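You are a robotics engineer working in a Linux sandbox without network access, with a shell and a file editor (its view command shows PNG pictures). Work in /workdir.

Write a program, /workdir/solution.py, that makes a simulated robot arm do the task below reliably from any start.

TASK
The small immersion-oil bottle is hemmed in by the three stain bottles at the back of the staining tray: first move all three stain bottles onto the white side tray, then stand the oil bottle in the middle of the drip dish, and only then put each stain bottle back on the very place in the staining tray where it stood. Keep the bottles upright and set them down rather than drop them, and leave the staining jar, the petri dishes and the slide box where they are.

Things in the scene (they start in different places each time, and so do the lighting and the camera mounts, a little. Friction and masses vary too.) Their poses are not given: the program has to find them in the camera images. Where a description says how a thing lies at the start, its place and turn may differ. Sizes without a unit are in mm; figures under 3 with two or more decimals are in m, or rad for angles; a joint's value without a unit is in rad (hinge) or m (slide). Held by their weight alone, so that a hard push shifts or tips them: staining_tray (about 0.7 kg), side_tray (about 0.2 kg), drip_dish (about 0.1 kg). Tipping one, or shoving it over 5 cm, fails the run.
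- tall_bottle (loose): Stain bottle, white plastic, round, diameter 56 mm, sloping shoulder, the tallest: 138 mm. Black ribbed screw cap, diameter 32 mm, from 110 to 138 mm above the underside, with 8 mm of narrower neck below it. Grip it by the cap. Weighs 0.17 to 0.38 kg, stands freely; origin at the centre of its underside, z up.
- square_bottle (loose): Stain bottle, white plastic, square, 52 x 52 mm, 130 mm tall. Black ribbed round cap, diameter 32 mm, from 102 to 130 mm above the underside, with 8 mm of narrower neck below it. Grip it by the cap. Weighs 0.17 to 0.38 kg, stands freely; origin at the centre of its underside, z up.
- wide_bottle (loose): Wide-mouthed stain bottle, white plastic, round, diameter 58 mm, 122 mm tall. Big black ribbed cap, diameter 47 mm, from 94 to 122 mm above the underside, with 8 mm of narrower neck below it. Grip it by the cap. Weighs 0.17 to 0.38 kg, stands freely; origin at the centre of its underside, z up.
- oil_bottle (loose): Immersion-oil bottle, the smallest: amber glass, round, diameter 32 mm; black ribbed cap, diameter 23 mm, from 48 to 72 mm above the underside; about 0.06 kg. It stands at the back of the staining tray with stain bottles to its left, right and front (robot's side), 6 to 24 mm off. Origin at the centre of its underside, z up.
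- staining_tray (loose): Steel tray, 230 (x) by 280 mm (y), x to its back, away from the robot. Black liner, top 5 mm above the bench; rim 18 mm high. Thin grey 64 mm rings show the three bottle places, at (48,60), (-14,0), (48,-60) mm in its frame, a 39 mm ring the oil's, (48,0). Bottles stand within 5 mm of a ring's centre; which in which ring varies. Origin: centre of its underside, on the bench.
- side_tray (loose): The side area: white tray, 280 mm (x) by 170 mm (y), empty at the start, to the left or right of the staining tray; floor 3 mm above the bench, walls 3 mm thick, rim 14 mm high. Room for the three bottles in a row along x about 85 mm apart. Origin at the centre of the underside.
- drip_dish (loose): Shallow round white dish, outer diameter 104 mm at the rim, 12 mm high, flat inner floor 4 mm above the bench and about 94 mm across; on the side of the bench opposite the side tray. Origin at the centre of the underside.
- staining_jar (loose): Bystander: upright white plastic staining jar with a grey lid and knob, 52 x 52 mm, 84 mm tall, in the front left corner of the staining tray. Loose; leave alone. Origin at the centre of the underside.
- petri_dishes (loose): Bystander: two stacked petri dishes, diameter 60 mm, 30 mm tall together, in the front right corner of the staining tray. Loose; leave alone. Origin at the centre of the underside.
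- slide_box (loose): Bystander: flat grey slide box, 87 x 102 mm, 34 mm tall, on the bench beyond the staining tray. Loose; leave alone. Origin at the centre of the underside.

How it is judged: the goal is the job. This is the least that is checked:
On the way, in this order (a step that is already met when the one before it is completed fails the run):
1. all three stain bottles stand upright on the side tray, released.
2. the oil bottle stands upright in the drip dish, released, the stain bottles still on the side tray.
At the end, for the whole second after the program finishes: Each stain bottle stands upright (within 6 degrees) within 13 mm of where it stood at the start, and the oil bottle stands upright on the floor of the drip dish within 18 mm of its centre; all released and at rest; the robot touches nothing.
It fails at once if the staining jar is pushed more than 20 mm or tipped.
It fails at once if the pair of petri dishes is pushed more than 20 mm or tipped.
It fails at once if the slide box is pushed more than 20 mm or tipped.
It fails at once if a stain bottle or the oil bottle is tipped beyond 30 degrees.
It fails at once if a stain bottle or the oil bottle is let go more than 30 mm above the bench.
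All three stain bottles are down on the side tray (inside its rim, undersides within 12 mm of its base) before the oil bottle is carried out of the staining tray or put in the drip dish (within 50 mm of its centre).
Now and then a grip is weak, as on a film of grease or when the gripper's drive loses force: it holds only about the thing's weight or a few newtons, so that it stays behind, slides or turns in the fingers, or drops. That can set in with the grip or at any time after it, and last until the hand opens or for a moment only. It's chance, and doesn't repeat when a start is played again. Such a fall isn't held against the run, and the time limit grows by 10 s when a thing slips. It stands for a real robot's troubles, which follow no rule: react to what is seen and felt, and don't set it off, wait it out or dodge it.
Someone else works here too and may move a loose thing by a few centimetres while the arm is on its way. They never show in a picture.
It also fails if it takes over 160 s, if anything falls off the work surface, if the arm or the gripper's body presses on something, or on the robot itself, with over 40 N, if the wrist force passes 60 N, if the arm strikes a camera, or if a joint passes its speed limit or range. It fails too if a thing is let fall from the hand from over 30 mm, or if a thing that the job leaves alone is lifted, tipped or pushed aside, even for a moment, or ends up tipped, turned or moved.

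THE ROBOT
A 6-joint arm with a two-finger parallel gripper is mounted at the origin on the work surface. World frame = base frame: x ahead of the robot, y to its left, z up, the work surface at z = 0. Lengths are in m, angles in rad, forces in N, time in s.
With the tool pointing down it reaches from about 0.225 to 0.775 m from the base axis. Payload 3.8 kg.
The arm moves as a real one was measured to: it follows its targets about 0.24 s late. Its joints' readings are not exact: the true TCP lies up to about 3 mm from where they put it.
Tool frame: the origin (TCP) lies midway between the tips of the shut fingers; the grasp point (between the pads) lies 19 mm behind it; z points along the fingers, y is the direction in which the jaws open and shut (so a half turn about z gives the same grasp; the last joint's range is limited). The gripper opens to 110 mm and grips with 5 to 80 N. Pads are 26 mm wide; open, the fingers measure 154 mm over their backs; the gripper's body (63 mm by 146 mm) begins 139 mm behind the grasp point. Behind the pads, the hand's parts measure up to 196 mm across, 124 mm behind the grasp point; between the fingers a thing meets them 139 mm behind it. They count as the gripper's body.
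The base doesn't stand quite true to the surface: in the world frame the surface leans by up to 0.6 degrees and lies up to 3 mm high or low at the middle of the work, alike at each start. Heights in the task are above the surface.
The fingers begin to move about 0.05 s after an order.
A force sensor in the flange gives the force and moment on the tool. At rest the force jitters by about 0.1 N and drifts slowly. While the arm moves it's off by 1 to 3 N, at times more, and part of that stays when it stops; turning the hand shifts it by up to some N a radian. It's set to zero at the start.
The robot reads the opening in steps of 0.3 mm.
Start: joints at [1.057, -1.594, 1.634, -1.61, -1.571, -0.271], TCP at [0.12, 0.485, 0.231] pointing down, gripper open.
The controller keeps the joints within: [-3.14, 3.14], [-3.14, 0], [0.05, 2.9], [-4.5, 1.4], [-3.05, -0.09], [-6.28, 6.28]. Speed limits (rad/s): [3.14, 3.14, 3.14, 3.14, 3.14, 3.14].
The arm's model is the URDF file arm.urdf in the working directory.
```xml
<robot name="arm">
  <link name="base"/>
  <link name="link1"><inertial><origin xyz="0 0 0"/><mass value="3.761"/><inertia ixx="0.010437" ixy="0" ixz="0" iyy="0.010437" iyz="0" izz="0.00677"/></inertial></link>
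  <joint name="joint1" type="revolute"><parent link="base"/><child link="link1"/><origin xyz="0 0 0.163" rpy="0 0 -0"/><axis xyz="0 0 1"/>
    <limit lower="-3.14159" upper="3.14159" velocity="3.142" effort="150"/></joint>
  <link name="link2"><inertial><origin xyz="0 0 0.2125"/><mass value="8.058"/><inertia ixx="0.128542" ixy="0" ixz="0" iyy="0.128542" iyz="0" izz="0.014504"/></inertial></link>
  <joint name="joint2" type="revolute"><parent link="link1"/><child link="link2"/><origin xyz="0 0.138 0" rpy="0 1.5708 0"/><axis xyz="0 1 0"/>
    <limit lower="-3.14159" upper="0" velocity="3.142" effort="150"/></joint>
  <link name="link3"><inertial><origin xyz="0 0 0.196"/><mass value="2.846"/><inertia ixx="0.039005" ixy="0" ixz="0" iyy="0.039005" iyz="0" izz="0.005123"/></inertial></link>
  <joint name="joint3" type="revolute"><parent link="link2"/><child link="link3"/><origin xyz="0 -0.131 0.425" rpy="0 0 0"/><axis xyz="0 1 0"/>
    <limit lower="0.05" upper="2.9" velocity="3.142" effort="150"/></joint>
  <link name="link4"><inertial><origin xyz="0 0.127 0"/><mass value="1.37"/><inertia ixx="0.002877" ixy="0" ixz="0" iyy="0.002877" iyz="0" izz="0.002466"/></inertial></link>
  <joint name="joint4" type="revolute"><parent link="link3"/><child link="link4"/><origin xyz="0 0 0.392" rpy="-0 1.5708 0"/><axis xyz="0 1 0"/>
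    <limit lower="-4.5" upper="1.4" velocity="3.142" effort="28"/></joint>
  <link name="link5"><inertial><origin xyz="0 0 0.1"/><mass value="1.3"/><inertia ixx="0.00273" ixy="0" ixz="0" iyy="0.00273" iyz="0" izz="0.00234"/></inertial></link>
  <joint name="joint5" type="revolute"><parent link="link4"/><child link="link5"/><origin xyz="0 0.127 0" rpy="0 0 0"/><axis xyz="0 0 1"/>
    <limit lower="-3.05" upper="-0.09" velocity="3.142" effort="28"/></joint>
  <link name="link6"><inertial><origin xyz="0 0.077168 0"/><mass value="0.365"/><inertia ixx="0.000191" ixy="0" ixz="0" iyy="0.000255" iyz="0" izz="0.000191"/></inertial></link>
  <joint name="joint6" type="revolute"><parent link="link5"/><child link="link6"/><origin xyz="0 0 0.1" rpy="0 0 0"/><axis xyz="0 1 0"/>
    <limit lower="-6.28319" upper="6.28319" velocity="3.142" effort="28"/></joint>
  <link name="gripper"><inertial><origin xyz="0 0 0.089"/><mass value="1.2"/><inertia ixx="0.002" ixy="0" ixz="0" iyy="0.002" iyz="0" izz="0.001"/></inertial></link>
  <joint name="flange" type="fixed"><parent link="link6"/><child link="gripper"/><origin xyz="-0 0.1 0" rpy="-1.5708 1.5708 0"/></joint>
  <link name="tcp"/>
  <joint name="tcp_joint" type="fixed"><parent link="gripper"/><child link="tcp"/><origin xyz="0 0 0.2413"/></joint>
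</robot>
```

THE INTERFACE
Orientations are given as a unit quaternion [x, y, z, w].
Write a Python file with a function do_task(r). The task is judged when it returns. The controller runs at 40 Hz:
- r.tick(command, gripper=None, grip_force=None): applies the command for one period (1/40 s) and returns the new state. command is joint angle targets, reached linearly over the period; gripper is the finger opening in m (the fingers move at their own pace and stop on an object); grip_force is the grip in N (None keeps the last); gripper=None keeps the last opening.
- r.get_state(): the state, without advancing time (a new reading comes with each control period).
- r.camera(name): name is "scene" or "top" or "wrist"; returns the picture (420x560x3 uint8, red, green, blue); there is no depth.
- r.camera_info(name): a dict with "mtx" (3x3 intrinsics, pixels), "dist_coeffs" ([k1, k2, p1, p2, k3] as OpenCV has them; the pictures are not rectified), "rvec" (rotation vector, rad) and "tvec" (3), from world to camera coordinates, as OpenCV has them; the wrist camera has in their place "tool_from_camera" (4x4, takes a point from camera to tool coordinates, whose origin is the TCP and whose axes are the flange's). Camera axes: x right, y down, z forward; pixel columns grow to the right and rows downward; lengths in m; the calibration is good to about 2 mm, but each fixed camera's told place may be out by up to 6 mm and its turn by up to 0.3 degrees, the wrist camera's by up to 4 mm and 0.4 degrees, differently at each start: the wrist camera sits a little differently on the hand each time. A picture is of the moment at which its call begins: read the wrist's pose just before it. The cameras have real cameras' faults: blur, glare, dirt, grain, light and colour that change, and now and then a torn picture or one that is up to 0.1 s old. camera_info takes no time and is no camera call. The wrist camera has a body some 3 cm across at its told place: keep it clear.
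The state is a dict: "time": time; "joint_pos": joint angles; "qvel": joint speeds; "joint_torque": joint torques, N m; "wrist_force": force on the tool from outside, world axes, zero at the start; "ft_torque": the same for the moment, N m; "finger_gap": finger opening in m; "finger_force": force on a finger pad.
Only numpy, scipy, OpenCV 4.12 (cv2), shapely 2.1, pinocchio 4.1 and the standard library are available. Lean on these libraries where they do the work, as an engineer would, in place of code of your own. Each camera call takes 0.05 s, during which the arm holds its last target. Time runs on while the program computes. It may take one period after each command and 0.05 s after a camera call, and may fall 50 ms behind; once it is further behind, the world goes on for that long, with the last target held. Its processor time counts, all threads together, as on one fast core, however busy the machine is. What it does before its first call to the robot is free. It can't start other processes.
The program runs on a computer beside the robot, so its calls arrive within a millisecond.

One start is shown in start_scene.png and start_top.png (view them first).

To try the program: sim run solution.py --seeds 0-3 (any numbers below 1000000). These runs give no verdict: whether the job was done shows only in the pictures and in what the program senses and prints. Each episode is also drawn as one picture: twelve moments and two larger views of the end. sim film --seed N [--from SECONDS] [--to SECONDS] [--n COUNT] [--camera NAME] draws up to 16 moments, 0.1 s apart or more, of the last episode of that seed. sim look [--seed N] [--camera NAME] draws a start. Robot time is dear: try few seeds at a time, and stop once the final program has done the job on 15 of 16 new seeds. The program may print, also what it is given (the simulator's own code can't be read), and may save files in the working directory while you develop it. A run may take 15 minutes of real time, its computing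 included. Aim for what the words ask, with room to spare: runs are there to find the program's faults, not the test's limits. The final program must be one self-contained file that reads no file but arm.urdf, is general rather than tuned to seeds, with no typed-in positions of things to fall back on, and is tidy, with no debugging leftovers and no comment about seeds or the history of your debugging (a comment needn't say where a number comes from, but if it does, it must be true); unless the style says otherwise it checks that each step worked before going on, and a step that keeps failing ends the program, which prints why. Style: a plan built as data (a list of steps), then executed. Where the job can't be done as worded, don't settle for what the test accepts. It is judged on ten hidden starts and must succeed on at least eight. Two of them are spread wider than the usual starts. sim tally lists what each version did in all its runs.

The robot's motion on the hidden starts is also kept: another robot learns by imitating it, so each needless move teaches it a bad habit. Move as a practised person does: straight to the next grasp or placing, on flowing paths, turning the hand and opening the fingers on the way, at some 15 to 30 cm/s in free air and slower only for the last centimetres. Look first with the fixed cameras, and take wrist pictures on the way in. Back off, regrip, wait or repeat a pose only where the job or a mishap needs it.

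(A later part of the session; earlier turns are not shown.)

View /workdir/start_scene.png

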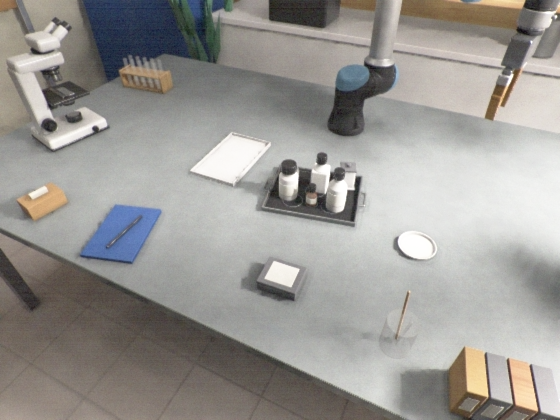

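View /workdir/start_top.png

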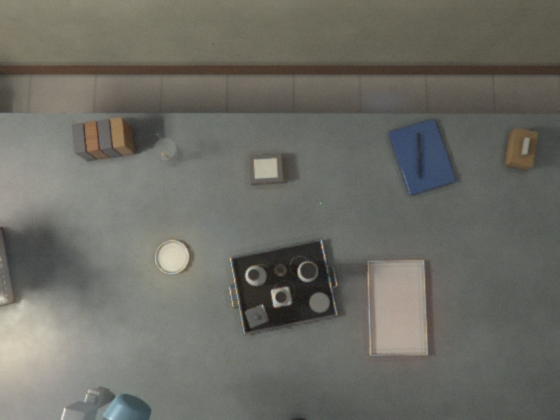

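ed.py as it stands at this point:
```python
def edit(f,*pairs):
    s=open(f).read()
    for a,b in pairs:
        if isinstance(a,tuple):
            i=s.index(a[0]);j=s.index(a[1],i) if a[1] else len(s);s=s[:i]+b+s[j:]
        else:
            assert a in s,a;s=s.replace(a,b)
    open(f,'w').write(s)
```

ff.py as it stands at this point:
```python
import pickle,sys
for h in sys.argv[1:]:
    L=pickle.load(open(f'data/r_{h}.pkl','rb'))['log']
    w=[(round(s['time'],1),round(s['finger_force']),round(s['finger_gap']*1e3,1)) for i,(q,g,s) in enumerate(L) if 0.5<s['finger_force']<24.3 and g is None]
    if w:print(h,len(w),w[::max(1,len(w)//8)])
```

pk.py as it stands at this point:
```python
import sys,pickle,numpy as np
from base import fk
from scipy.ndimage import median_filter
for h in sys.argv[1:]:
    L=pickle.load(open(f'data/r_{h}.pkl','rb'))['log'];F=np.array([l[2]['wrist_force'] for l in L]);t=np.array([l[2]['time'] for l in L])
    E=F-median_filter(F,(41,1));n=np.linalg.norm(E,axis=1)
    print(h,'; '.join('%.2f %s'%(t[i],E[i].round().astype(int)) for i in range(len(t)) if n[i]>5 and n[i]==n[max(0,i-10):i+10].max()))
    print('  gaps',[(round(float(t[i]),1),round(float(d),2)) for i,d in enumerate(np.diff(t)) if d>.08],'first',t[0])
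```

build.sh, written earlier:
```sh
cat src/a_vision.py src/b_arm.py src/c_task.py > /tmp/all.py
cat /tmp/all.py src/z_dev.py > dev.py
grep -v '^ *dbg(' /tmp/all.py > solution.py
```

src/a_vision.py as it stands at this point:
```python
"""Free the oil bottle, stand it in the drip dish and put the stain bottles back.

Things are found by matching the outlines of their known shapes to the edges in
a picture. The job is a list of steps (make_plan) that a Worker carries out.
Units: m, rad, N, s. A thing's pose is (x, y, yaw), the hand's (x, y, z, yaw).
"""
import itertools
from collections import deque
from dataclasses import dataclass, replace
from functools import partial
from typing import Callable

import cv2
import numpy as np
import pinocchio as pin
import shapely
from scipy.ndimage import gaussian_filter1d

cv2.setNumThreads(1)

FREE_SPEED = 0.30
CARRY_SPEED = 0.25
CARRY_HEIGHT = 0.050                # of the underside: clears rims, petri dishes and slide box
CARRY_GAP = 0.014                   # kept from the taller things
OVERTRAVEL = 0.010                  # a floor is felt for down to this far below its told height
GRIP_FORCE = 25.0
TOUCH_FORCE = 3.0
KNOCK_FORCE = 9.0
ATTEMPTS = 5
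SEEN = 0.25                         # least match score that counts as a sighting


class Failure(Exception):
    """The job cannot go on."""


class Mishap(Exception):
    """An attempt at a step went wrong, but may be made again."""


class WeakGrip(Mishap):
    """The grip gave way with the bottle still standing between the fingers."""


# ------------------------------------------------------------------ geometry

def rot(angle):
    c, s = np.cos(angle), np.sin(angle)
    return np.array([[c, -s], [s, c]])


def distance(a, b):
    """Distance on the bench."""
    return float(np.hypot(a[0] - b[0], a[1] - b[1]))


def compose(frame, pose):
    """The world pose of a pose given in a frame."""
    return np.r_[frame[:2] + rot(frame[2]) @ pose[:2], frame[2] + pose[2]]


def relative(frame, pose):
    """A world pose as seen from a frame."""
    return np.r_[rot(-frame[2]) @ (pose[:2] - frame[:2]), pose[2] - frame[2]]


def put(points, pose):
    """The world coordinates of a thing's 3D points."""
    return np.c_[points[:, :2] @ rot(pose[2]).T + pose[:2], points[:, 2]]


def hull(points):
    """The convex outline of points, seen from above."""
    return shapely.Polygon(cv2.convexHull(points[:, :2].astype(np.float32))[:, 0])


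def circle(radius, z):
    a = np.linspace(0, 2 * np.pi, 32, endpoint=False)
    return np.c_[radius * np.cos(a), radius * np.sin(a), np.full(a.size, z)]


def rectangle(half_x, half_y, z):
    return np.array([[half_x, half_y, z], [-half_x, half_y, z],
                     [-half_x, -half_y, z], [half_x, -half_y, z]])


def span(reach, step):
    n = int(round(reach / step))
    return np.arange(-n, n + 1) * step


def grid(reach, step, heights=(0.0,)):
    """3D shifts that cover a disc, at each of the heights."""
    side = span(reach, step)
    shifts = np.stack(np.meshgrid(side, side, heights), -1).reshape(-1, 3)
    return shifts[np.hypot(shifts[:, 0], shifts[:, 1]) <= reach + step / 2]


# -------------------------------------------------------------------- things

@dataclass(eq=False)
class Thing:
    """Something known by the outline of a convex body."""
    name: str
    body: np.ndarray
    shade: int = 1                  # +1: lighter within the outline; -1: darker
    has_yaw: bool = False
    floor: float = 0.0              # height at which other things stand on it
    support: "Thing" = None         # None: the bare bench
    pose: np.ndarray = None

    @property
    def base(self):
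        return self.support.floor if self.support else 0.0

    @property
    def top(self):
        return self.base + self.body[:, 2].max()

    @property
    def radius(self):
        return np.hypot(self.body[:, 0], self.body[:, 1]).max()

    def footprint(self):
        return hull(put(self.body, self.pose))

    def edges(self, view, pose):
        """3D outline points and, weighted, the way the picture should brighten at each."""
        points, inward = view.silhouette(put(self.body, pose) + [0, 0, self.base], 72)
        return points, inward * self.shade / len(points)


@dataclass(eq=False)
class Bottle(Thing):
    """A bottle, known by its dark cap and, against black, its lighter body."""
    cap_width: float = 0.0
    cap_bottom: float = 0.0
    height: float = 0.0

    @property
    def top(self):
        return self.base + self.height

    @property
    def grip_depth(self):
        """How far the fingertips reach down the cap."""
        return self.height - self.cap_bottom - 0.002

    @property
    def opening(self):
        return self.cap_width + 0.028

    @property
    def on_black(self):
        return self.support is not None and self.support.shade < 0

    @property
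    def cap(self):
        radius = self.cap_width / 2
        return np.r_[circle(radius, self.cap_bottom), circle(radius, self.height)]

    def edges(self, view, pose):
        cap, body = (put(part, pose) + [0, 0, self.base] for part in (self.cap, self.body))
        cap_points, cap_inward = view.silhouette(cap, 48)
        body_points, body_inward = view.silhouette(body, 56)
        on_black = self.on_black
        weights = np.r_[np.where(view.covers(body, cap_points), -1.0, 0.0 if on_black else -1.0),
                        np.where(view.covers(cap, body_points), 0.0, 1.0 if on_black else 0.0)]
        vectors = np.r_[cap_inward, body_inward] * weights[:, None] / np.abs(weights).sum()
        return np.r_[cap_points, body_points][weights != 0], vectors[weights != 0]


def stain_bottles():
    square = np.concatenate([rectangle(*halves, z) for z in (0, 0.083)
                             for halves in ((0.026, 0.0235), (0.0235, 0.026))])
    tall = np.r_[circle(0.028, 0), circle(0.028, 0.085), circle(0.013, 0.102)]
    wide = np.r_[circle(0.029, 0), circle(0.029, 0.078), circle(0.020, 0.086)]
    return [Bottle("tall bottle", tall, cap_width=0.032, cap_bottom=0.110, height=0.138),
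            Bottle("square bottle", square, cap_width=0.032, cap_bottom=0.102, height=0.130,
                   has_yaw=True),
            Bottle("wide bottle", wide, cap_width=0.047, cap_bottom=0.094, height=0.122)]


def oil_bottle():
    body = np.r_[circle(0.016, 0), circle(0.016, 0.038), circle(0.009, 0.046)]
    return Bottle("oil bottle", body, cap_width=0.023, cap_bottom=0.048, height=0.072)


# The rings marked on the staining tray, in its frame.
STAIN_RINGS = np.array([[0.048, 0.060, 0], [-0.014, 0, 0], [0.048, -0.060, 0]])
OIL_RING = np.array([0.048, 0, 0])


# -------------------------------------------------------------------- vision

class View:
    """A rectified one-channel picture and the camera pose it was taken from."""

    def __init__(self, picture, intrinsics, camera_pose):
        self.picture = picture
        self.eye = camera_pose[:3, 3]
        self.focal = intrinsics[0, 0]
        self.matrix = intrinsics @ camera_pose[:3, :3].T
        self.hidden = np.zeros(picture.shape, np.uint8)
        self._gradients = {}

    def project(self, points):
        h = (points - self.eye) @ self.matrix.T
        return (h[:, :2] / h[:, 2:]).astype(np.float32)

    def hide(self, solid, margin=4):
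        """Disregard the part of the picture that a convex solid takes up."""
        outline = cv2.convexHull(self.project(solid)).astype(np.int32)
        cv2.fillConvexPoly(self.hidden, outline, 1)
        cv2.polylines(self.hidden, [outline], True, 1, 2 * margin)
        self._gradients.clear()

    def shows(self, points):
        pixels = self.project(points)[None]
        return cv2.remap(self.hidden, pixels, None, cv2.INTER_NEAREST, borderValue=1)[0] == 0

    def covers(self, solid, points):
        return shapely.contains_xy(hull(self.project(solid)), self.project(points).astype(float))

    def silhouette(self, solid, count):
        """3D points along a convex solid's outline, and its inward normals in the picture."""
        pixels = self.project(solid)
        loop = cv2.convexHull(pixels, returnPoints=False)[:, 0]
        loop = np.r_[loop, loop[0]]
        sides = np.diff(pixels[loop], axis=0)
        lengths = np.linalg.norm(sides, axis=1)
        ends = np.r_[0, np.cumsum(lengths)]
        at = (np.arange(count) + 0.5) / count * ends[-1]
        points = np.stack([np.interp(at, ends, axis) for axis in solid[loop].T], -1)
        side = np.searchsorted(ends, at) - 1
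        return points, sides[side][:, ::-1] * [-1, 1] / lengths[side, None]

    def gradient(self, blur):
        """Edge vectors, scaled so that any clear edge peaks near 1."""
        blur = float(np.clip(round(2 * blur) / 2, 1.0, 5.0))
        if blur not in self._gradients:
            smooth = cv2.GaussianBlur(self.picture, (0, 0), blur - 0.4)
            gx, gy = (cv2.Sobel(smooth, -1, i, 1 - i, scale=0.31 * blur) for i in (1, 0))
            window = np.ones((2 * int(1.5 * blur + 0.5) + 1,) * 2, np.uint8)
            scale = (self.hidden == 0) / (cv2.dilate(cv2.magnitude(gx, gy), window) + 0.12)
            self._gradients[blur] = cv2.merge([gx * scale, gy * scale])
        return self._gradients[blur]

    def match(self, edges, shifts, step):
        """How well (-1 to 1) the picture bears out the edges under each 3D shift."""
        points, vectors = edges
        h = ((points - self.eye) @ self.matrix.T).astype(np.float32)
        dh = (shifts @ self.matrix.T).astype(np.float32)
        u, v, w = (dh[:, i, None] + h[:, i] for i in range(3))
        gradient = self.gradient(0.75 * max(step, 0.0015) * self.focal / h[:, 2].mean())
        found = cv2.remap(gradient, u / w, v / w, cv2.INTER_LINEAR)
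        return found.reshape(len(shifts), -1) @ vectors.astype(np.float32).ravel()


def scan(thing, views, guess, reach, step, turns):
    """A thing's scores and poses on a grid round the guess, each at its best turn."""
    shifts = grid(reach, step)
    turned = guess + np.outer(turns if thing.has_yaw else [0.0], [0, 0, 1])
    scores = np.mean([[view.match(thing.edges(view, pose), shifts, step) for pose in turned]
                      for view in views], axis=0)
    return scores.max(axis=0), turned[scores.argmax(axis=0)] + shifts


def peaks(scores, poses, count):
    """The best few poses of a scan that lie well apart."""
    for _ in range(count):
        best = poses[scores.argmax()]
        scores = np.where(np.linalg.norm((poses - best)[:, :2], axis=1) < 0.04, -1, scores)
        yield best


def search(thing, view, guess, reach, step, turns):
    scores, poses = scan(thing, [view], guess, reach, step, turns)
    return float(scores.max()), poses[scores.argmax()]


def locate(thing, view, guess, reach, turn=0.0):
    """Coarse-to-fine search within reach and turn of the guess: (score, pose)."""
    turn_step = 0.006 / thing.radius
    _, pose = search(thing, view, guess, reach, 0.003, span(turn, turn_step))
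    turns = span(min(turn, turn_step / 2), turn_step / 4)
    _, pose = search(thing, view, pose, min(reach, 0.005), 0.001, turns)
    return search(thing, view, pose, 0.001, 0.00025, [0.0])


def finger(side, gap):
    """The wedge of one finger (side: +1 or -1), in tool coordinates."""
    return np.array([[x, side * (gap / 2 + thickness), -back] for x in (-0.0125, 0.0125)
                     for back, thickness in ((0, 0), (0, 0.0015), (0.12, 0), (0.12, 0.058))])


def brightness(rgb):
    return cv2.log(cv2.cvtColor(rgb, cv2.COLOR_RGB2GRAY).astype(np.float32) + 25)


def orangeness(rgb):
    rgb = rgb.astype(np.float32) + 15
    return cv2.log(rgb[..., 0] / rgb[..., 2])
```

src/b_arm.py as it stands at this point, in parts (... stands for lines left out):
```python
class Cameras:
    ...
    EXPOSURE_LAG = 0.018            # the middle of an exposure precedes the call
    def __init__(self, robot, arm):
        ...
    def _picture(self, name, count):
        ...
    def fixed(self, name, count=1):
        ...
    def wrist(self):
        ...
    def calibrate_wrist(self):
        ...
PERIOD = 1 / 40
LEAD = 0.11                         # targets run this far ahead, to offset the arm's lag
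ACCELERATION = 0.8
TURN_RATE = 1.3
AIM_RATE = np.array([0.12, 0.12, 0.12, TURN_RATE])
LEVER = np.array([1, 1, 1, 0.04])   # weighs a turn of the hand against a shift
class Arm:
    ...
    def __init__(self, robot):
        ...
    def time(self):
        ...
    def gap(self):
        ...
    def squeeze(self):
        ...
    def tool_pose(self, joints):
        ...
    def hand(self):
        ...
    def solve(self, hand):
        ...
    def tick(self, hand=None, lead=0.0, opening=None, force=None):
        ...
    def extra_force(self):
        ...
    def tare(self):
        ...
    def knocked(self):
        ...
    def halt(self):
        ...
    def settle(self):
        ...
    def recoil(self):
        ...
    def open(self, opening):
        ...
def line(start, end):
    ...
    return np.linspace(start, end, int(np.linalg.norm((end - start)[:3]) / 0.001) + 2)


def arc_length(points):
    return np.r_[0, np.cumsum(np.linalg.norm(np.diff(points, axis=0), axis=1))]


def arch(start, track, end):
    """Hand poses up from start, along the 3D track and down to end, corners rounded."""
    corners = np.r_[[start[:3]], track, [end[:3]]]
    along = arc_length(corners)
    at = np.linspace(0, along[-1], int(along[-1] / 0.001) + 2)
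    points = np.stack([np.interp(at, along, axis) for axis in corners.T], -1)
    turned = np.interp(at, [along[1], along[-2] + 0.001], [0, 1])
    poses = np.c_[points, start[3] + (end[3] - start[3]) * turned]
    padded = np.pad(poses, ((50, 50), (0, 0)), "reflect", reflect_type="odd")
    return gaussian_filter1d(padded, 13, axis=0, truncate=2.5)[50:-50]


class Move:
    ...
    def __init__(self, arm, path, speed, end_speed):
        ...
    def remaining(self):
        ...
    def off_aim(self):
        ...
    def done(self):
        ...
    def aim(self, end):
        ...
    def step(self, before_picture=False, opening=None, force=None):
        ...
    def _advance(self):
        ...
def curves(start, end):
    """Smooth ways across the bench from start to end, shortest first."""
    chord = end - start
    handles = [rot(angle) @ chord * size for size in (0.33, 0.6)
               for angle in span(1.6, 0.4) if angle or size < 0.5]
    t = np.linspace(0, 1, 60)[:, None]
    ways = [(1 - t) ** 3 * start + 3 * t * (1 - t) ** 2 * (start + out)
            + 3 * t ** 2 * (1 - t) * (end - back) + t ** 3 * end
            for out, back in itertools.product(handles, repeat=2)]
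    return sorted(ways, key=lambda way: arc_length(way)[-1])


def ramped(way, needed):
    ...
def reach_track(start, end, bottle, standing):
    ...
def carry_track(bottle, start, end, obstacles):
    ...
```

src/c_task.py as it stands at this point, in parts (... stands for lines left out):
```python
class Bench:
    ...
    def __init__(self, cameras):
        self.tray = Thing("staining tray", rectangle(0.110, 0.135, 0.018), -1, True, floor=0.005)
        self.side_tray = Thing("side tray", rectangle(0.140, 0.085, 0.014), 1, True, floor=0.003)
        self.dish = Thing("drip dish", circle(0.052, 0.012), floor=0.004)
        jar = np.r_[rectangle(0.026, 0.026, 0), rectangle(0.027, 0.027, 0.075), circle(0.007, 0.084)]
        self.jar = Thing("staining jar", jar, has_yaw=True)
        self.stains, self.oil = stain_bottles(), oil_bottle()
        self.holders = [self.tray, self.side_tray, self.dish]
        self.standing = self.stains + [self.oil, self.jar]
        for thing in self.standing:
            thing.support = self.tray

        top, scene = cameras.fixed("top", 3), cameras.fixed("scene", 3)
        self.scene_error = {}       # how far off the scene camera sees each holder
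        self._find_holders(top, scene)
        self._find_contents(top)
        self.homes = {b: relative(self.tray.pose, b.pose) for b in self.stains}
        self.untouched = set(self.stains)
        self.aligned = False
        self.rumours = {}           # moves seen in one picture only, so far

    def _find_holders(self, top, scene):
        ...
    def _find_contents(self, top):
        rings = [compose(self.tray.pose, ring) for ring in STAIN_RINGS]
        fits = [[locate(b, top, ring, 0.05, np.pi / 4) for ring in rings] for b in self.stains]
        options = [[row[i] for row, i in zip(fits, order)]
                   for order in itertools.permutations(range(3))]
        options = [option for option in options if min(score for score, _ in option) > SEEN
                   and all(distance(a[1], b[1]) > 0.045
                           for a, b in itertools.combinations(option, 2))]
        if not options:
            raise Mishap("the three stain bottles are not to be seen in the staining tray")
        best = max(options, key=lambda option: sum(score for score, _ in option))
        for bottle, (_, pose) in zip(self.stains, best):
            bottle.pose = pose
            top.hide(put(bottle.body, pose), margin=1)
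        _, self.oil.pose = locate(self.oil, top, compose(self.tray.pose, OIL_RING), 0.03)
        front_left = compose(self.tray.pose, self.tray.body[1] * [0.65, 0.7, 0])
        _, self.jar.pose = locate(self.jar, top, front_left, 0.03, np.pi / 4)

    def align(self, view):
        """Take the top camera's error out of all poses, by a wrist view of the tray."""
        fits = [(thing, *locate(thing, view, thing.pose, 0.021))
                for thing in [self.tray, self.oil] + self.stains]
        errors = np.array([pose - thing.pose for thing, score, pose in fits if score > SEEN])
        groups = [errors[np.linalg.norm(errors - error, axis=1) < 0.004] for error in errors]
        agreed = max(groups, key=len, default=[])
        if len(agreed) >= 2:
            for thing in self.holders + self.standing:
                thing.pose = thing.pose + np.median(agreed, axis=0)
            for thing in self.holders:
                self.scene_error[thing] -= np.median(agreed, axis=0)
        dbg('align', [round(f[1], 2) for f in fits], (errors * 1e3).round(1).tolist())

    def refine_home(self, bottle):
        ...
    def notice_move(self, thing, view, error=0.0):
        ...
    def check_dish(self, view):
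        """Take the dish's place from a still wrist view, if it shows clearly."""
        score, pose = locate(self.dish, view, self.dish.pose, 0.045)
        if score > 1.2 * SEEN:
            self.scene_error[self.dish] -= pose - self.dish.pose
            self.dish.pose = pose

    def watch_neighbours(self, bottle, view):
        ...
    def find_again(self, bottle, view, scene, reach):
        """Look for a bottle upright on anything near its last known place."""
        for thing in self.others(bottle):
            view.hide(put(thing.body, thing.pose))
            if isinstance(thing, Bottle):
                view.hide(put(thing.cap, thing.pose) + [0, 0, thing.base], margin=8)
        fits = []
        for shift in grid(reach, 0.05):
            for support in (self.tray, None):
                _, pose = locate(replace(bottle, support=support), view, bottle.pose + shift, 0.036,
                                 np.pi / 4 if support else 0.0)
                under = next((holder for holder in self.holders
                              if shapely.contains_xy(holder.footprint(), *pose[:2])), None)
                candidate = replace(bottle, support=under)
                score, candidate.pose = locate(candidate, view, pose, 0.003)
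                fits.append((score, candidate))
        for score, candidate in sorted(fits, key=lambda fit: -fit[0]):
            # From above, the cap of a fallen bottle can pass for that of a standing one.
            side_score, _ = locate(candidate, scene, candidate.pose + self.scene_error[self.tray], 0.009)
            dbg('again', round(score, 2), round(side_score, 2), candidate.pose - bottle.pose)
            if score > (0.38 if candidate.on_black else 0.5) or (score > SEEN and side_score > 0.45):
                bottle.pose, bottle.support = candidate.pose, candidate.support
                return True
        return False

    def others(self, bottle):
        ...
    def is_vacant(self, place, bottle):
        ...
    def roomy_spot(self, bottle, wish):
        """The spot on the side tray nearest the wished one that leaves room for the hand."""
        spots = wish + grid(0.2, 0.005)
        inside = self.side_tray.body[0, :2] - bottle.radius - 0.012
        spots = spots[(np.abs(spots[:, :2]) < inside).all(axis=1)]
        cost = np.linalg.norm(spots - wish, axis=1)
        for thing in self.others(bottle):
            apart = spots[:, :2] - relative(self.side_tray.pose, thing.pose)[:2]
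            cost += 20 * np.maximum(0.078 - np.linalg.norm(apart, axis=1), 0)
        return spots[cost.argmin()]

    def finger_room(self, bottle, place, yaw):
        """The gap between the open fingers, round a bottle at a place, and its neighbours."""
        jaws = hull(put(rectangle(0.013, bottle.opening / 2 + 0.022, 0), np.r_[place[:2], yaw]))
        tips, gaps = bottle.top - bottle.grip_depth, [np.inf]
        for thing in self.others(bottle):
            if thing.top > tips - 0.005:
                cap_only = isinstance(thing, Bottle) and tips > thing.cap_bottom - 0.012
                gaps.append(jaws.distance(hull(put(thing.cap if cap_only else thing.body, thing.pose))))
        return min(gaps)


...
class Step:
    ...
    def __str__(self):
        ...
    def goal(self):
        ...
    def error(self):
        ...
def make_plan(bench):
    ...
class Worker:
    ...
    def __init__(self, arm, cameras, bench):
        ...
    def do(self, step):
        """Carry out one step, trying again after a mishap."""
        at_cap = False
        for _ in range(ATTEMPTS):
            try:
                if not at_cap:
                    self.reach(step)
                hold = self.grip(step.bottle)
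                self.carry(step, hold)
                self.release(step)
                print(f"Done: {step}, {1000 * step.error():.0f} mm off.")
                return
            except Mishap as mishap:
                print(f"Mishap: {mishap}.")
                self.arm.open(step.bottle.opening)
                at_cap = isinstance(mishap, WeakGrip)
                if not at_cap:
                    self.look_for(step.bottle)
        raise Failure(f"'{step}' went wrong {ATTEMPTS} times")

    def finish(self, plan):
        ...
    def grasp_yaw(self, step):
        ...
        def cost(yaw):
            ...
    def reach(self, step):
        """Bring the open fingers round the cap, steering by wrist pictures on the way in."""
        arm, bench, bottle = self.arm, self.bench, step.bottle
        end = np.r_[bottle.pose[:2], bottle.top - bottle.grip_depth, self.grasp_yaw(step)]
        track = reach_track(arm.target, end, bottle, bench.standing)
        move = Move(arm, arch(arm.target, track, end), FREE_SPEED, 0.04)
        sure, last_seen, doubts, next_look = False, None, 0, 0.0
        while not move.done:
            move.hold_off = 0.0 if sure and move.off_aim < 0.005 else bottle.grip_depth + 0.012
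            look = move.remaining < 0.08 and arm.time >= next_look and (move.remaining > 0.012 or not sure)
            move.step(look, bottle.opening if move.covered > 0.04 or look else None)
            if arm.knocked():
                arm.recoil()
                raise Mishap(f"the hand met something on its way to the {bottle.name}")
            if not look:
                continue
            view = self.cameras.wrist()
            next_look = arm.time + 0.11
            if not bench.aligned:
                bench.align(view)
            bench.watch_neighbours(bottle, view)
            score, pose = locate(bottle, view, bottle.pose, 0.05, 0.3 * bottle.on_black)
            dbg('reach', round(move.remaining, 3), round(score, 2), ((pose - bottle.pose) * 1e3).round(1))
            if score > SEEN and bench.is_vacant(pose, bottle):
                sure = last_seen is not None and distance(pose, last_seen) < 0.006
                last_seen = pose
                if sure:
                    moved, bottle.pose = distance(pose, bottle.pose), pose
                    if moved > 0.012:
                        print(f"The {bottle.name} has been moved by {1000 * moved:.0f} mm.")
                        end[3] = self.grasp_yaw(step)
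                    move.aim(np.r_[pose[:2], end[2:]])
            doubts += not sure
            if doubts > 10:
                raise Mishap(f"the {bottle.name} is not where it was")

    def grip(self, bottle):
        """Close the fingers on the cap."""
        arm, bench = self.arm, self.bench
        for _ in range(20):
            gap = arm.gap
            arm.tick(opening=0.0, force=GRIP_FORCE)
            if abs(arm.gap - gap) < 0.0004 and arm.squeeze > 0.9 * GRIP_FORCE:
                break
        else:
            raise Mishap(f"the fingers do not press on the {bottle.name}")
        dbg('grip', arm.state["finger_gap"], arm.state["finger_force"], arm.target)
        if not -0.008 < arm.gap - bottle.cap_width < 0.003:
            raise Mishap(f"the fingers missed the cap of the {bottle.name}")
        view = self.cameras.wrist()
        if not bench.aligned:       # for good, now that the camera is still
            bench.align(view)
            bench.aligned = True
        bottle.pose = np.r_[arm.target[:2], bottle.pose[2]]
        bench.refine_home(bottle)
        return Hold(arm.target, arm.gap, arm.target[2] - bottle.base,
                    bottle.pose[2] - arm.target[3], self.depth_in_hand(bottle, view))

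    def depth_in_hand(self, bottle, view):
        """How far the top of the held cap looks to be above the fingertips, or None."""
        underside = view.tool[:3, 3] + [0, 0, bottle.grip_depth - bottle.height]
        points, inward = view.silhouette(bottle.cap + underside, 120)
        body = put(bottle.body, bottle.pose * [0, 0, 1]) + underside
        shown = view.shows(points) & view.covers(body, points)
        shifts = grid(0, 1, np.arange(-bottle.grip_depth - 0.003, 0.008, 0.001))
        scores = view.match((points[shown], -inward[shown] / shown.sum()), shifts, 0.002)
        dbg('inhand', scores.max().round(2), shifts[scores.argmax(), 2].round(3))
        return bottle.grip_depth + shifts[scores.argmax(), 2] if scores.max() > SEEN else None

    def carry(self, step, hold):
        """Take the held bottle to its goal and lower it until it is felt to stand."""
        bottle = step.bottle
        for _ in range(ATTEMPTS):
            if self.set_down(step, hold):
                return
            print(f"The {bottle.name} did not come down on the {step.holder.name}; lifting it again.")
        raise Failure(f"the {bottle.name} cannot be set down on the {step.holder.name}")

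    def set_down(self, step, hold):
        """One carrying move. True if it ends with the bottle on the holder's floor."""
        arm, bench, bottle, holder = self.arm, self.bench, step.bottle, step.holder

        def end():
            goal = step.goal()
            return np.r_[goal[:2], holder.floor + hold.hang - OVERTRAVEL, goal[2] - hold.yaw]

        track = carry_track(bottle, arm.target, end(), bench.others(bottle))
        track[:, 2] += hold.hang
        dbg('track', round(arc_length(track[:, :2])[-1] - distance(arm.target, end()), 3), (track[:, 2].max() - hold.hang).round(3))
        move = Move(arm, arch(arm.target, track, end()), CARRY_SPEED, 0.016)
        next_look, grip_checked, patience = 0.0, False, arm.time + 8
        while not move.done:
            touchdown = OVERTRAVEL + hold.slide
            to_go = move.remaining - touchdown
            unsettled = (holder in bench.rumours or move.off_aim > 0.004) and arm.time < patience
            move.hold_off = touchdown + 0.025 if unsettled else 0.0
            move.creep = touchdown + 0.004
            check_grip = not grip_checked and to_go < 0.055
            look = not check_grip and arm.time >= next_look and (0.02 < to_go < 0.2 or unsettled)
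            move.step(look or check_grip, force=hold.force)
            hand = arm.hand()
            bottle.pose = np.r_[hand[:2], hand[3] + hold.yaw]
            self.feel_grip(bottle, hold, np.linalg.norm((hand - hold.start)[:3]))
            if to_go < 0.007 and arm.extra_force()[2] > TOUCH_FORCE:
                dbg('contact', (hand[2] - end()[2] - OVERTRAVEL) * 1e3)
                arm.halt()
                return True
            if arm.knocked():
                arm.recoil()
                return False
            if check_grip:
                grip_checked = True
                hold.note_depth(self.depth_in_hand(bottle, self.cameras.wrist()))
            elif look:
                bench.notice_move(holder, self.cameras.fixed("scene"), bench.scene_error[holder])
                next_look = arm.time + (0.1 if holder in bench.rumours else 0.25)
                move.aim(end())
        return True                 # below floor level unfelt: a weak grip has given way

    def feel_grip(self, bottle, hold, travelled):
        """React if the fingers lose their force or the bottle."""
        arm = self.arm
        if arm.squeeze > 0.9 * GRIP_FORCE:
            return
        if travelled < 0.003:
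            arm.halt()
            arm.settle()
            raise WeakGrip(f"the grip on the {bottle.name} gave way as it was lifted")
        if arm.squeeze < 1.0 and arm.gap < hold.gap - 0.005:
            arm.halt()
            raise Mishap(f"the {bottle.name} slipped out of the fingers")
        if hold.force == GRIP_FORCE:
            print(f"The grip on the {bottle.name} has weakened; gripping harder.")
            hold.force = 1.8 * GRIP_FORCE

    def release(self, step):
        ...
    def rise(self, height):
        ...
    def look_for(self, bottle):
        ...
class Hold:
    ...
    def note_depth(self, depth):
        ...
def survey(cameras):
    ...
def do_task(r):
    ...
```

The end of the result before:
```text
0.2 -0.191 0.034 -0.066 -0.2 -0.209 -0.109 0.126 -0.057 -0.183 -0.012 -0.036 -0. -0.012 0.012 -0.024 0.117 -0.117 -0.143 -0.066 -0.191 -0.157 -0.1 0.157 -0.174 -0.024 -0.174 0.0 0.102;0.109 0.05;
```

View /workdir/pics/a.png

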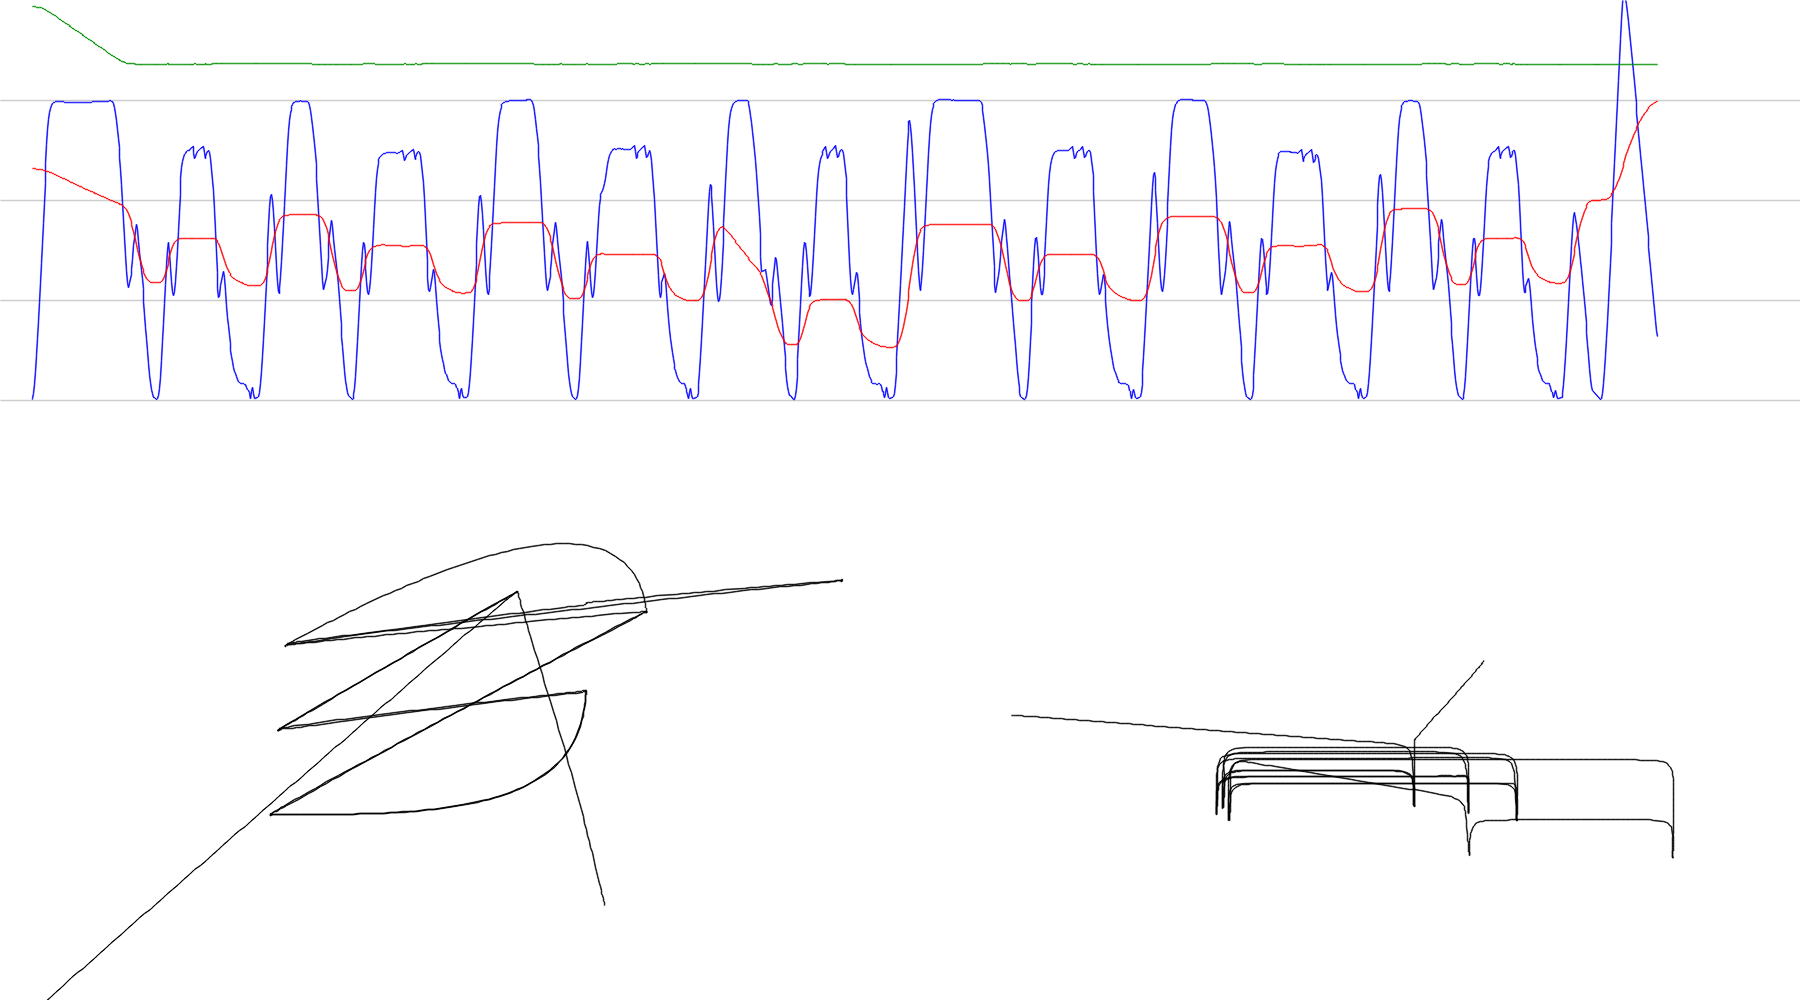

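```bash
cd /workdir; python3 - <<'E'
from ed import edit
edit('src/a_vision.py',("FREE_SPEED = 0.30\n","REACH = 0.775\nFREE_SPEED = 0.30\n"))
edit('src/b_arm.py',("def arch(start, track, end):","def arch(start, track, end, rounding):"),("padded, 13, axis","padded, rounding / 0.001, axis"),
('''    return sorted(ways,''','''    furthest = max(REACH, np.linalg.norm(start), np.linalg.norm(end)) + 0.001
    ways = [way for way in ways if np.linalg.norm(way, axis=1).max() < furthest]
    return sorted(ways,'''),
('"""Smooth ways across the bench from start to end, shortest first."""','"""Smooth ways from start to end within the arm\'s reach, shortest first."""'))
edit('src/c_task.py',
("arch(arm.target, track, end)","arch(arm.target, track, end, 0.017)"),("arch(arm.target, track, end())","arch(arm.target, track, end(), 0.013)"),
("rectangle(0.027, 0.027, 0.075), circle","rectangle(0.027, 0.027, 0.075),\n                    circle"),
("locate(b, top, ring, 0.05,","locate(b, top, ring, 0.057,"),
("OIL_RING), 0.03)","OIL_RING), 0.036)"),
(("            side_score, _ =","            dbg('again'"),'''            in_scene = candidate.pose + self.scene_error[self.tray]
            side_score, _ = locate(candidate, scene, in_scene, 0.009)
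'''),
("            if score > (0.38 if candidate.on_black else 0.5) or (","            beyond_doubt = score > (0.38 if candidate.on_black else 0.5)\n            if beyond_doubt or ("),
("                gaps.append(jaws.distance(hull(put(thing.cap if cap_only else thing.body, thing.pose))))","                part = thing.cap if cap_only else thing.body\n                gaps.append(jaws.distance(hull(put(part, thing.pose))))"),
("            look = move.remaining < 0.08 and arm.time >= next_look and (move.remaining > 0.012 or not sure)","            look = (arm.time >= next_look and move.remaining < 0.075\n                    and (move.remaining > 0.012 or not sure))"),
('did not come down on the {step.holder.name}; lifting it again.','knocked against something; lifting it again.'),
('''        cost = np.linalg.norm(spots - wish, axis=1)
''','''        from_base = np.linalg.norm(put(spots, self.side_tray.pose), axis=1)
        cost = np.linalg.norm(spots - wish, axis=1) + 5 * np.maximum(from_base - REACH, 0)
'''),
("self.grip(step.bottle)","self.grip(step)"),
(("    def grip(self, bottle):","        view = self.cameras.wrist()\n        if not bench.aligned:  "),'''    def look_at(self, holder):
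        self.bench.notice_move(holder, self.cameras.fixed("scene"), self.bench.scene_error[holder])

    def grip(self, step):
        """Close the fingers on the cap, with a glance at the destination meanwhile."""
        arm, bench, bottle = self.arm, self.bench, step.bottle
        for tick in range(20):
            gap = arm.gap
            arm.tick(opening=0.0, force=GRIP_FORCE)
            if abs(arm.gap - gap) < 0.0004 and arm.squeeze > FIRM_FORCE:
                break
            if tick == 0 or step.holder in bench.rumours:
                self.look_at(step.holder)
        dbg('grip', arm.gap, arm.squeeze, arm.target)
        if not -0.008 < arm.gap - bottle.cap_width < 0.003:
            raise Mishap(f"the fingers missed the cap of the {bottle.name}")
        if arm.squeeze < FIRM_FORCE:
            raise WeakGrip(f"the fingers press too weakly on the {bottle.name}")
'''),
("arm.squeeze > 0.9 * GRIP_FORCE","arm.squeeze > FIRM_FORCE"),
('bench.notice_move(holder, self.cameras.fixed("scene"), bench.scene_error[holder])\n                next','self.look_at(holder)\n                next'),
("        shifts = grid(0, 1, np.arange(-bottle.grip_depth - 0.003, 0.008, 0.001))\n","        if not shown.any():\n            return None\n        shifts = np.outer(np.arange(-bottle.grip_depth - 0.003, 0.008, 0.001), [0, 0, 1])\n"))
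edit('src/a_vision.py',("GRIP_FORCE = 25.0\n","GRIP_FORCE = 25.0\nFIRM_FORCE = 0.9 * GRIP_FORCE       # less than this on a pad is a weak grip\n"))
E
sh build.sh; cat > src/y_inj.py <<'E'

_do=Worker.do; N={'n':0,'t':0}
def _do2(s,step):
    N['n']+=1; _do(s,step)
    if N['n']==3: N['t']=1
    if N['n']==6: s.bench.homes[step.bottle]=N['h']
    if N['n']==5: b=make_plan(s.bench)[5].bottle; N['h']=s.bench.homes[b]; s.bench.homes[b]=N['h']+[-.02,0,0]
Worker.do=_do2
_y=Worker.grasp_yaw
Worker.grasp_yaw=lambda s,st:_y(s,st)+(1.0 if N['n'] in(3,5) else 0)
_f=Worker.feel_grip
def _f2(s,b,h,t):
    if N['t'] and t>.001: N['t']=0; s.arm.state=dict(s.arm.state,finger_force=5.)
    _f(s,b,h,t)
Worker.feel_grip=_f2
E
cat dev.py src/y_inj.py > staged.py; sim run staged.py --seeds 20; sim run dev.py --seeds 21-22; grep -hE 'reach|home' $(ls -t data/*.txt|head -1)
```

```text
seed 20: ran (51.13 s, 0.62 s of it while the program computed)
  peaks (forces smoothed over 0.04 s; joint_speed as a share of its limit): {'wrist_N': 16.34, 'joint_speed': 0.48}; upsets: ['side_tray was moved 26 mm at 4.8 s']
  printed:
    id 90cd67
    5.1 The side tray has been moved by 24 mm.
    21.8 Mishap: the grip on the oil bottle gave way as it was lifted.
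    23.2 The grip on the oil bottle has weakened; gripping harder.
    49.6 AUDIT stairay 0, sideray 27, dripish 0, talltle 1, squatle 3, widetle 1, oiloil 2, staijar 0
seed 20 drawn, picture: /workdir/pics/film_53_20.png
1 run
seed 21: ran (49.76 s, 0.61 s of it while the program computed)
  peaks (forces smoothed over 0.04 s; joint_speed as a share of its limit): {'wrist_N': 13.72, 'joint_speed': 0.32}
  printed:
    id f0611c
    6.5 The bottle seems to have slid 9 mm in the fingers.
    48.2 AUDIT stairay 0, sideray 0, dripish 0, talltle 0, squatle 1, widetle 2, oiloil 2, staijar 0
seed 22: ran (49.93 s, 0.62 s of it while the program computed)
  peaks (forces smoothed over 0.04 s; joint_speed as a share of its limit): {'wrist_N': 15.65, 'joint_speed': 0.29}
  printed:
    id e0f41a
    48.4 AUDIT stairay 0, sideray 0, dripish 0, talltle 1, squatle 1, widetle 1, oiloil 3, staijar 1
seed 21 drawn, picture: /workdir/pics/film_55_21.png
seed 22 drawn, picture: /workdir/pics/film_55_22.png
2 run
3.47 reach 0.07 0.47 [ 0.5 -1.8  0. ]
3.62 reach 0.051 0.57 [-0.5 -0.5 42.8]
3.77 reach 0.027 0.6 [ -0.2  -0.5 -42.8]
4.29 home [-1.253 -1.357  0.   ]
9.24 reach 0.072 0.41 [ 0.5 -2.3  0. ]
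9.39 reach 0.053 0.54 [-0.2  1.3  0. ]
9.54 reach 0.028 0.67 [ 0.  -2.8  0. ]
9.69 reach 0.01 0.64 [-0.2 -0.3  0. ]
10.07 home [-0.525 -1.46   0.   ]
15.62 reach 0.071 0.45 [-3.2  5.8  0. ]
15.77 reach 0.052 0.59 [-1.8  1.   0. ]
15.92 reach 0.028 0.69 [ 0.  -1.5  0. ]
16.44 home [-1.727 -0.29   0.   ]
21.92 reach 0.07 0.37 [ 0.  -0.5  0. ]
22.07 reach 0.051 0.46 [-0.8  1.   0. ]
22.22 reach 0.026 0.57 [ 0. -2.  0.]
28.64 reach 0.072 0.48 [-2.2 -8.2  0. ]
28.79 reach 0.053 0.54 [-1.8 -2.2  0. ]
28.94 reach 0.041 0.6 [-1.   0.2  0. ]
29.09 reach 0.022 0.64 [-0.2  0.2  0. ]
35.52 reach 0.07 0.46 [ 1.  -5.2  0. ]
35.67 reach 0.051 0.57 [-1.  -0.8  0. ]
35.82 reach 0.027 0.61 [-0.5  1.   0. ]
41.77 reach 0.069 0.55 [-1.  -6.2  0. ]
41.92 reach 0.051 0.64 [-1.  -0.8  0. ]
42.07 reach 0.027 0.7 [-0.2  1.2  0. ]
```

```bash
cd /workdir; grep -E 'PRINT|grip|contact' data/r_90cd67.txt; python3 ff.py 90cd67; python3 pk.py 90cd67 f0611c; grep -E 'inhand|contact' data/r_f0611c.txt | head -3
```

```text
3.93 grip 0.02934 25.00248449573924 [0.471 0.051 0.109 0.009]
5.08 PRINT The side tray has been moved by 24 mm.
6.58 contact -1.1237164357706577
6.78 PRINT Done: square bottle to the side tray, 3 mm off.
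9.46 grip 0.02934 25.00384667524486 [0.411 0.108 0.117 0.009]
12.36 contact -1.26181962694368
12.56 PRINT Done: tall bottle to the side tray, 3 mm off.
15.46 grip 0.044336 24.99738294747658 [0.469 0.168 0.101 1.009]
18.66 contact -0.9847102448738068
18.86 PRINT Done: wide bottle to the side tray, 2 mm off.
21.43 grip 0.019886 25.00105829174572 [0.471 0.112 0.055 0.009]
21.81 PRINT Mishap: the grip on the oil bottle gave way as it was lifted.
22.18 grip 0.019886 25.000068503577495 [0.47  0.112 0.057 0.009]
23.18 PRINT The grip on the oil bottle has weakened; gripping harder.
24.71 contact 6.415567629976417
24.91 PRINT Done: oil bottle to the drip dish, 3 mm off.
28.73 grip 0.043684 25.001186663866974 [ 0.484 -0.213  0.099  1.009]
31.58 contact 1.3293464017900773
31.78 PRINT Done: wide bottle to the staining tray, 1 mm off.
34.78 grip 0.028036000000000002 25.007906742976047 [ 0.316 -0.234  0.115  0.009]
37.48 contact 1.7083310410672767
37.68 PRINT Done: tall bottle to the staining tray, 1 mm off.
40.26 grip 0.028362000000000002 25.007976883789524 [ 0.401 -0.224  0.107  0.009]
42.71 contact 1.4553984266492908
42.91 PRINT Done: square bottle to the staining tray, 2 mm off.
45.36 grip 0.028362000000000002 25.00473032472655 [0.389 0.108 0.117 0.009]
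46.78 contact 0.3521428894579324
46.98 PRINT Done: tall bottle to the staining tray, 1 mm off.
49.46 PRINT AUDIT stairay 0, sideray 27, dripish 0, talltle 1, squatle 3, widetle 1, oiloil 2, staijar 0
90cd67 4 [(23.2, 10, 19.9), (23.2, 6, 20.9), (23.2, 5, 20.9), (23.3, 5, 20.9)]
90cd67 4.03 [-3  0  6]; 6.63 [-4  3 20]; 9.56 [0 0 7]; 12.43 [-3  3 19]; 15.56 [-2  0  5]; 18.71 [-4  2 19]; 24.76 [-2 -2 14]; 28.83 [-1  1  5]; 31.63 [-3  0 18]; 34.88 [0 1 5]; 37.53 [-2  1 17]; 40.26 [0 1 5]; 42.78 [-3  2 17]; 45.43 [-1 -1  6]; 46.83 [-3  0 19]
  gaps [(43.9, 0.12), (47.9, 0.23)] first 0.9333
f0611c 7.85 [-3 -1 16]; 10.93 [-2  0  5]; 13.97 [-4 -1 18]; 20.32 [-2 -1 12]; 25.77 [-2  1 13]; 33.08 [-3  0 14]; 36.45 [-1 -1  5]; 39.52 [-4  1 17]; 45.05 [-3  1 13]
  gaps [(46.2, 0.22)] first 0.925
4.75 inhand 0.75 0.003
6.45 inhand 0.44 -0.008
7.80 contact 0.6169062790927996
```

```bash
cd /workdir; grep -n 'dbg\|seed' solution.py; awk 'length>100{print FNR}' solution.py; md5sum solution.py; cat > sm.py <<'E'
import re,sys
for b in re.split(r'(?m)^(?=seed \d+:)',open(sys.argv[1]).read())[1:]:
    L=[l for l in b.splitlines() if 'drawn' not in l and 'printed' not in l]
    print(L[0],L[1].split('): ')[1],re.findall(r'(\d+) mm off',b))
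    for l in L[2:]:
        if 'Done' not in l:print(l)
E
sim run solution.py --seeds 1000-1007 > f1.log; python3 sm.py f1.log
```

```text
e1455e21e6ea455feb10bba06e97bc89  solution.py
seed 1000: ran (44.21 s, 0.61 s of it while the program computed) {'wrist_N': 14.85, 'joint_speed': 0.22}; upsets: ['side_tray was moved 30 mm at 4.4 s'] ['2', '3', '2', '11', '1', '1', '1']
    The side tray has been moved by 28 mm.
seed 1001: ran (43.29 s, 0.62 s of it while the program computed) {'wrist_N': 16.31, 'joint_speed': 0.23}; upsets: ['side_tray was moved 31 mm at 6.0 s'] ['3', '2', '2', '3', '0', '1', '1']
    The side tray has been moved by 33 mm.
seed 1002: ran (45.48 s, 0.58 s of it while the program computed) {'wrist_N': 15.66, 'joint_speed': 0.26} ['2', '4', '3', '4', '0', '1', '1']
seed 1003: ran (49.09 s, 0.59 s of it while the program computed) {'wrist_N': 12.07, 'joint_speed': 0.23}; upsets: ['side_tray was moved 34 mm at 2.8 s'] ['2', '2', '2', '6', '1', '1', '1']
    The side tray has been moved by 34 mm.
seed 1004: ran (48.53 s, 0.62 s of it while the program computed) {'wrist_N': 16.38, 'joint_speed': 0.22}; upsets: ['side_tray was moved 32 mm at 5.4 s'] ['2', '2', '2', '5', '1', '0', '1']
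    The side tray has been moved by 32 mm.
seed 1005: ran (48.46 s, 0.63 s of it while the program computed) {'wrist_N': 12.16, 'joint_speed': 0.26} ['3', '2', '3', '4', '1', '1', '1']
    The grip on the oil bottle has weakened; gripping harder.
seed 1006: ran (46.14 s, 0.59 s of it while the program computed) {'wrist_N': 15.58, 'joint_speed': 0.23}; upsets: ['side_tray was moved 27 mm at 4.8 s'] ['3', '2', '2', '5', '0', '1', '1']
    The side tray has been moved by 28 mm.
seed 1007: ran (46.41 s, 0.58 s of it while the program computed) {'wrist_N': 15.55, 'joint_speed': 0.24}; upsets: ['side_tray was moved 19 mm at 2.0 s'] ['2', '2', '2', '6', '1', '0', '1']
    The side tray has been moved by 19 mm.
8 run
```

```bash
cd /workdir; cp $(grep -o '/workdir/pics/film_[0-9]*_1000.png' f1.log) pics/a.png
```

View /workdir/pics/a.png

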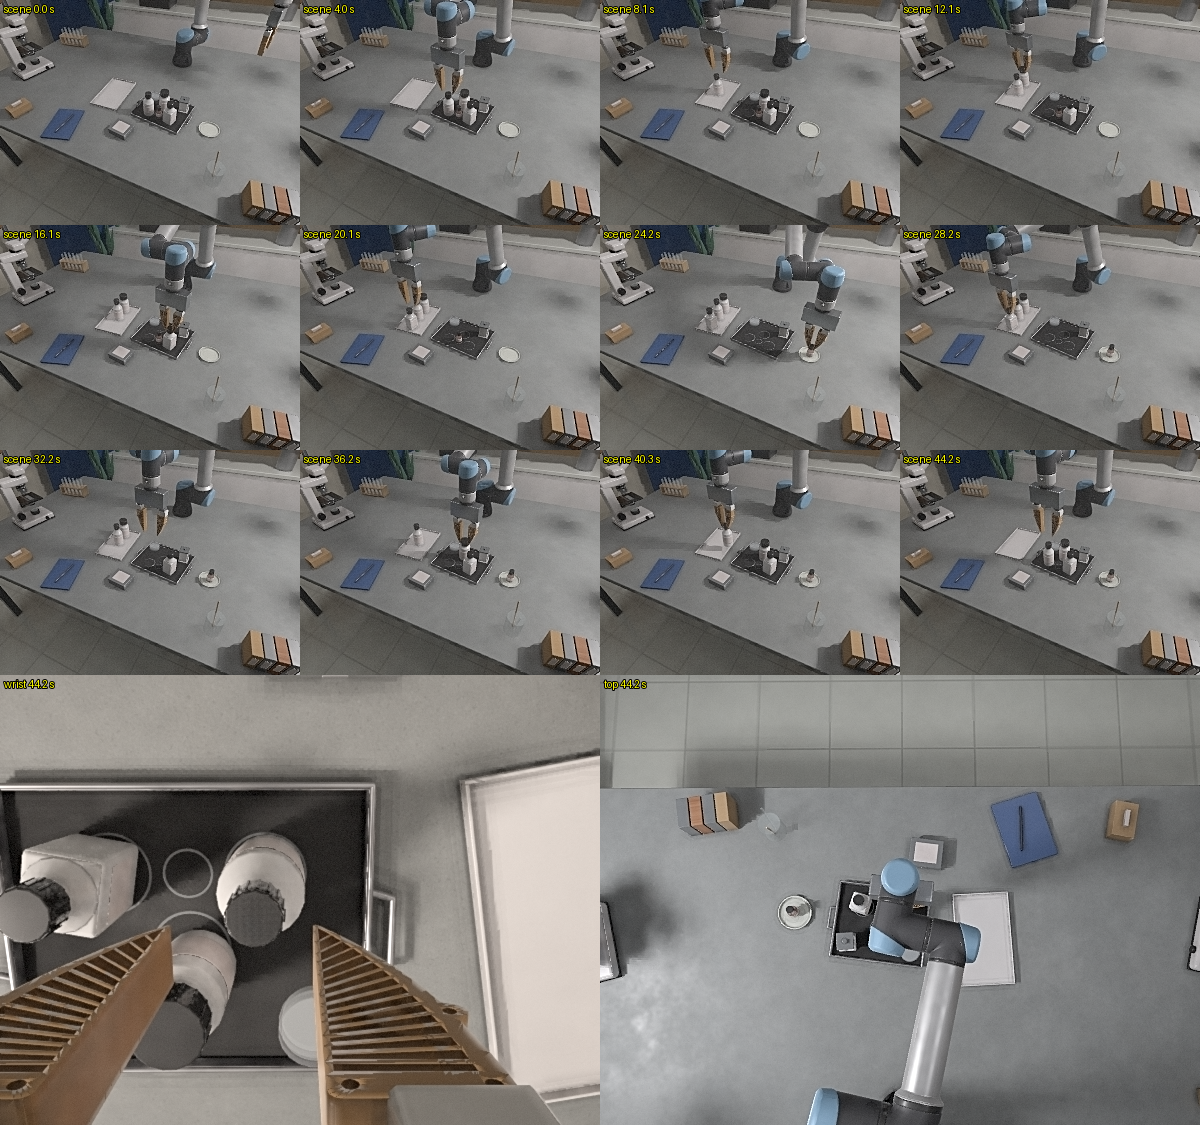

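```bash
cd /workdir; python3 - <<'E'
from ed import edit
edit('src/c_task.py',
('''        next_look, grip_checked, patience = 0.0, False, arm.time + 8
''','''        # Wrist pictures to take on the way in: (distance to go, what to do with the view).
        glances = [(0.055, lambda view: hold.note_depth(self.depth_in_hand(bottle, view)))]
        if holder is bench.dish:
            glances.append((0.026, bench.check_dish))
        next_look, patience = 0.0, arm.time + 8
'''),
("check_grip = not grip_checked and to_go < 0.055","glance = bool(glances) and to_go < glances[0][0]"),
("not check_grip and","not glance and"),("look or check_grip","look or glance"),
(("            if check_grip:","        return True                 #"),'''            if glance:
                _, use = glances.pop(0)
                use(self.cameras.wrist())
            elif look:
                self.look_at(holder)
                next_look = arm.time + (0.1 if holder in bench.rumours else 0.25)
            if glance or look:
                move.aim(end())
'''),
("from a still wrist view, if it shows clearly","from a wrist view, if it shows there"),("score > 1.2 * SEEN","score > SEEN"))
E
sh build.sh; sim run dev.py --seeds 1000 | grep -v drawn; sim run dev.py --seeds 7 | grep -v drawn; grep -h 'Done: oil' $(ls -t data/*.txt | head -2)
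```

```text
seed 1000: ran (46.26 s, 0.63 s of it while the program computed)
  peaks (forces smoothed over 0.04 s; joint_speed as a share of its limit): {'wrist_N': 15.18, 'joint_speed': 0.31}; upsets: ['side_tray was moved 30 mm at 4.4 s']
  printed:
    id be44f8
    5.7 The side tray has been moved by 28 mm.
    44.7 AUDIT stairay 0, sideray 30, dripish 0, talltle 1, squatle 1, widetle 3, oiloil 4, staijar 0
1 run
seed 7: ran (47.54 s, 0.67 s of it while the program computed)
  peaks (forces smoothed over 0.04 s; joint_speed as a share of its limit): {'wrist_N': 15.74, 'joint_speed': 0.32}
  printed:
    id 964853
    46.0 AUDIT stairay 0, sideray 0, dripish 0, talltle 2, squatle 1, widetle 2, oiloil 7, staijar 0
1 run
24.43 PRINT Done: oil bottle to the drip dish, 4 mm off.
24.41 PRINT Done: oil bottle to the drip dish, 11 mm off.
```

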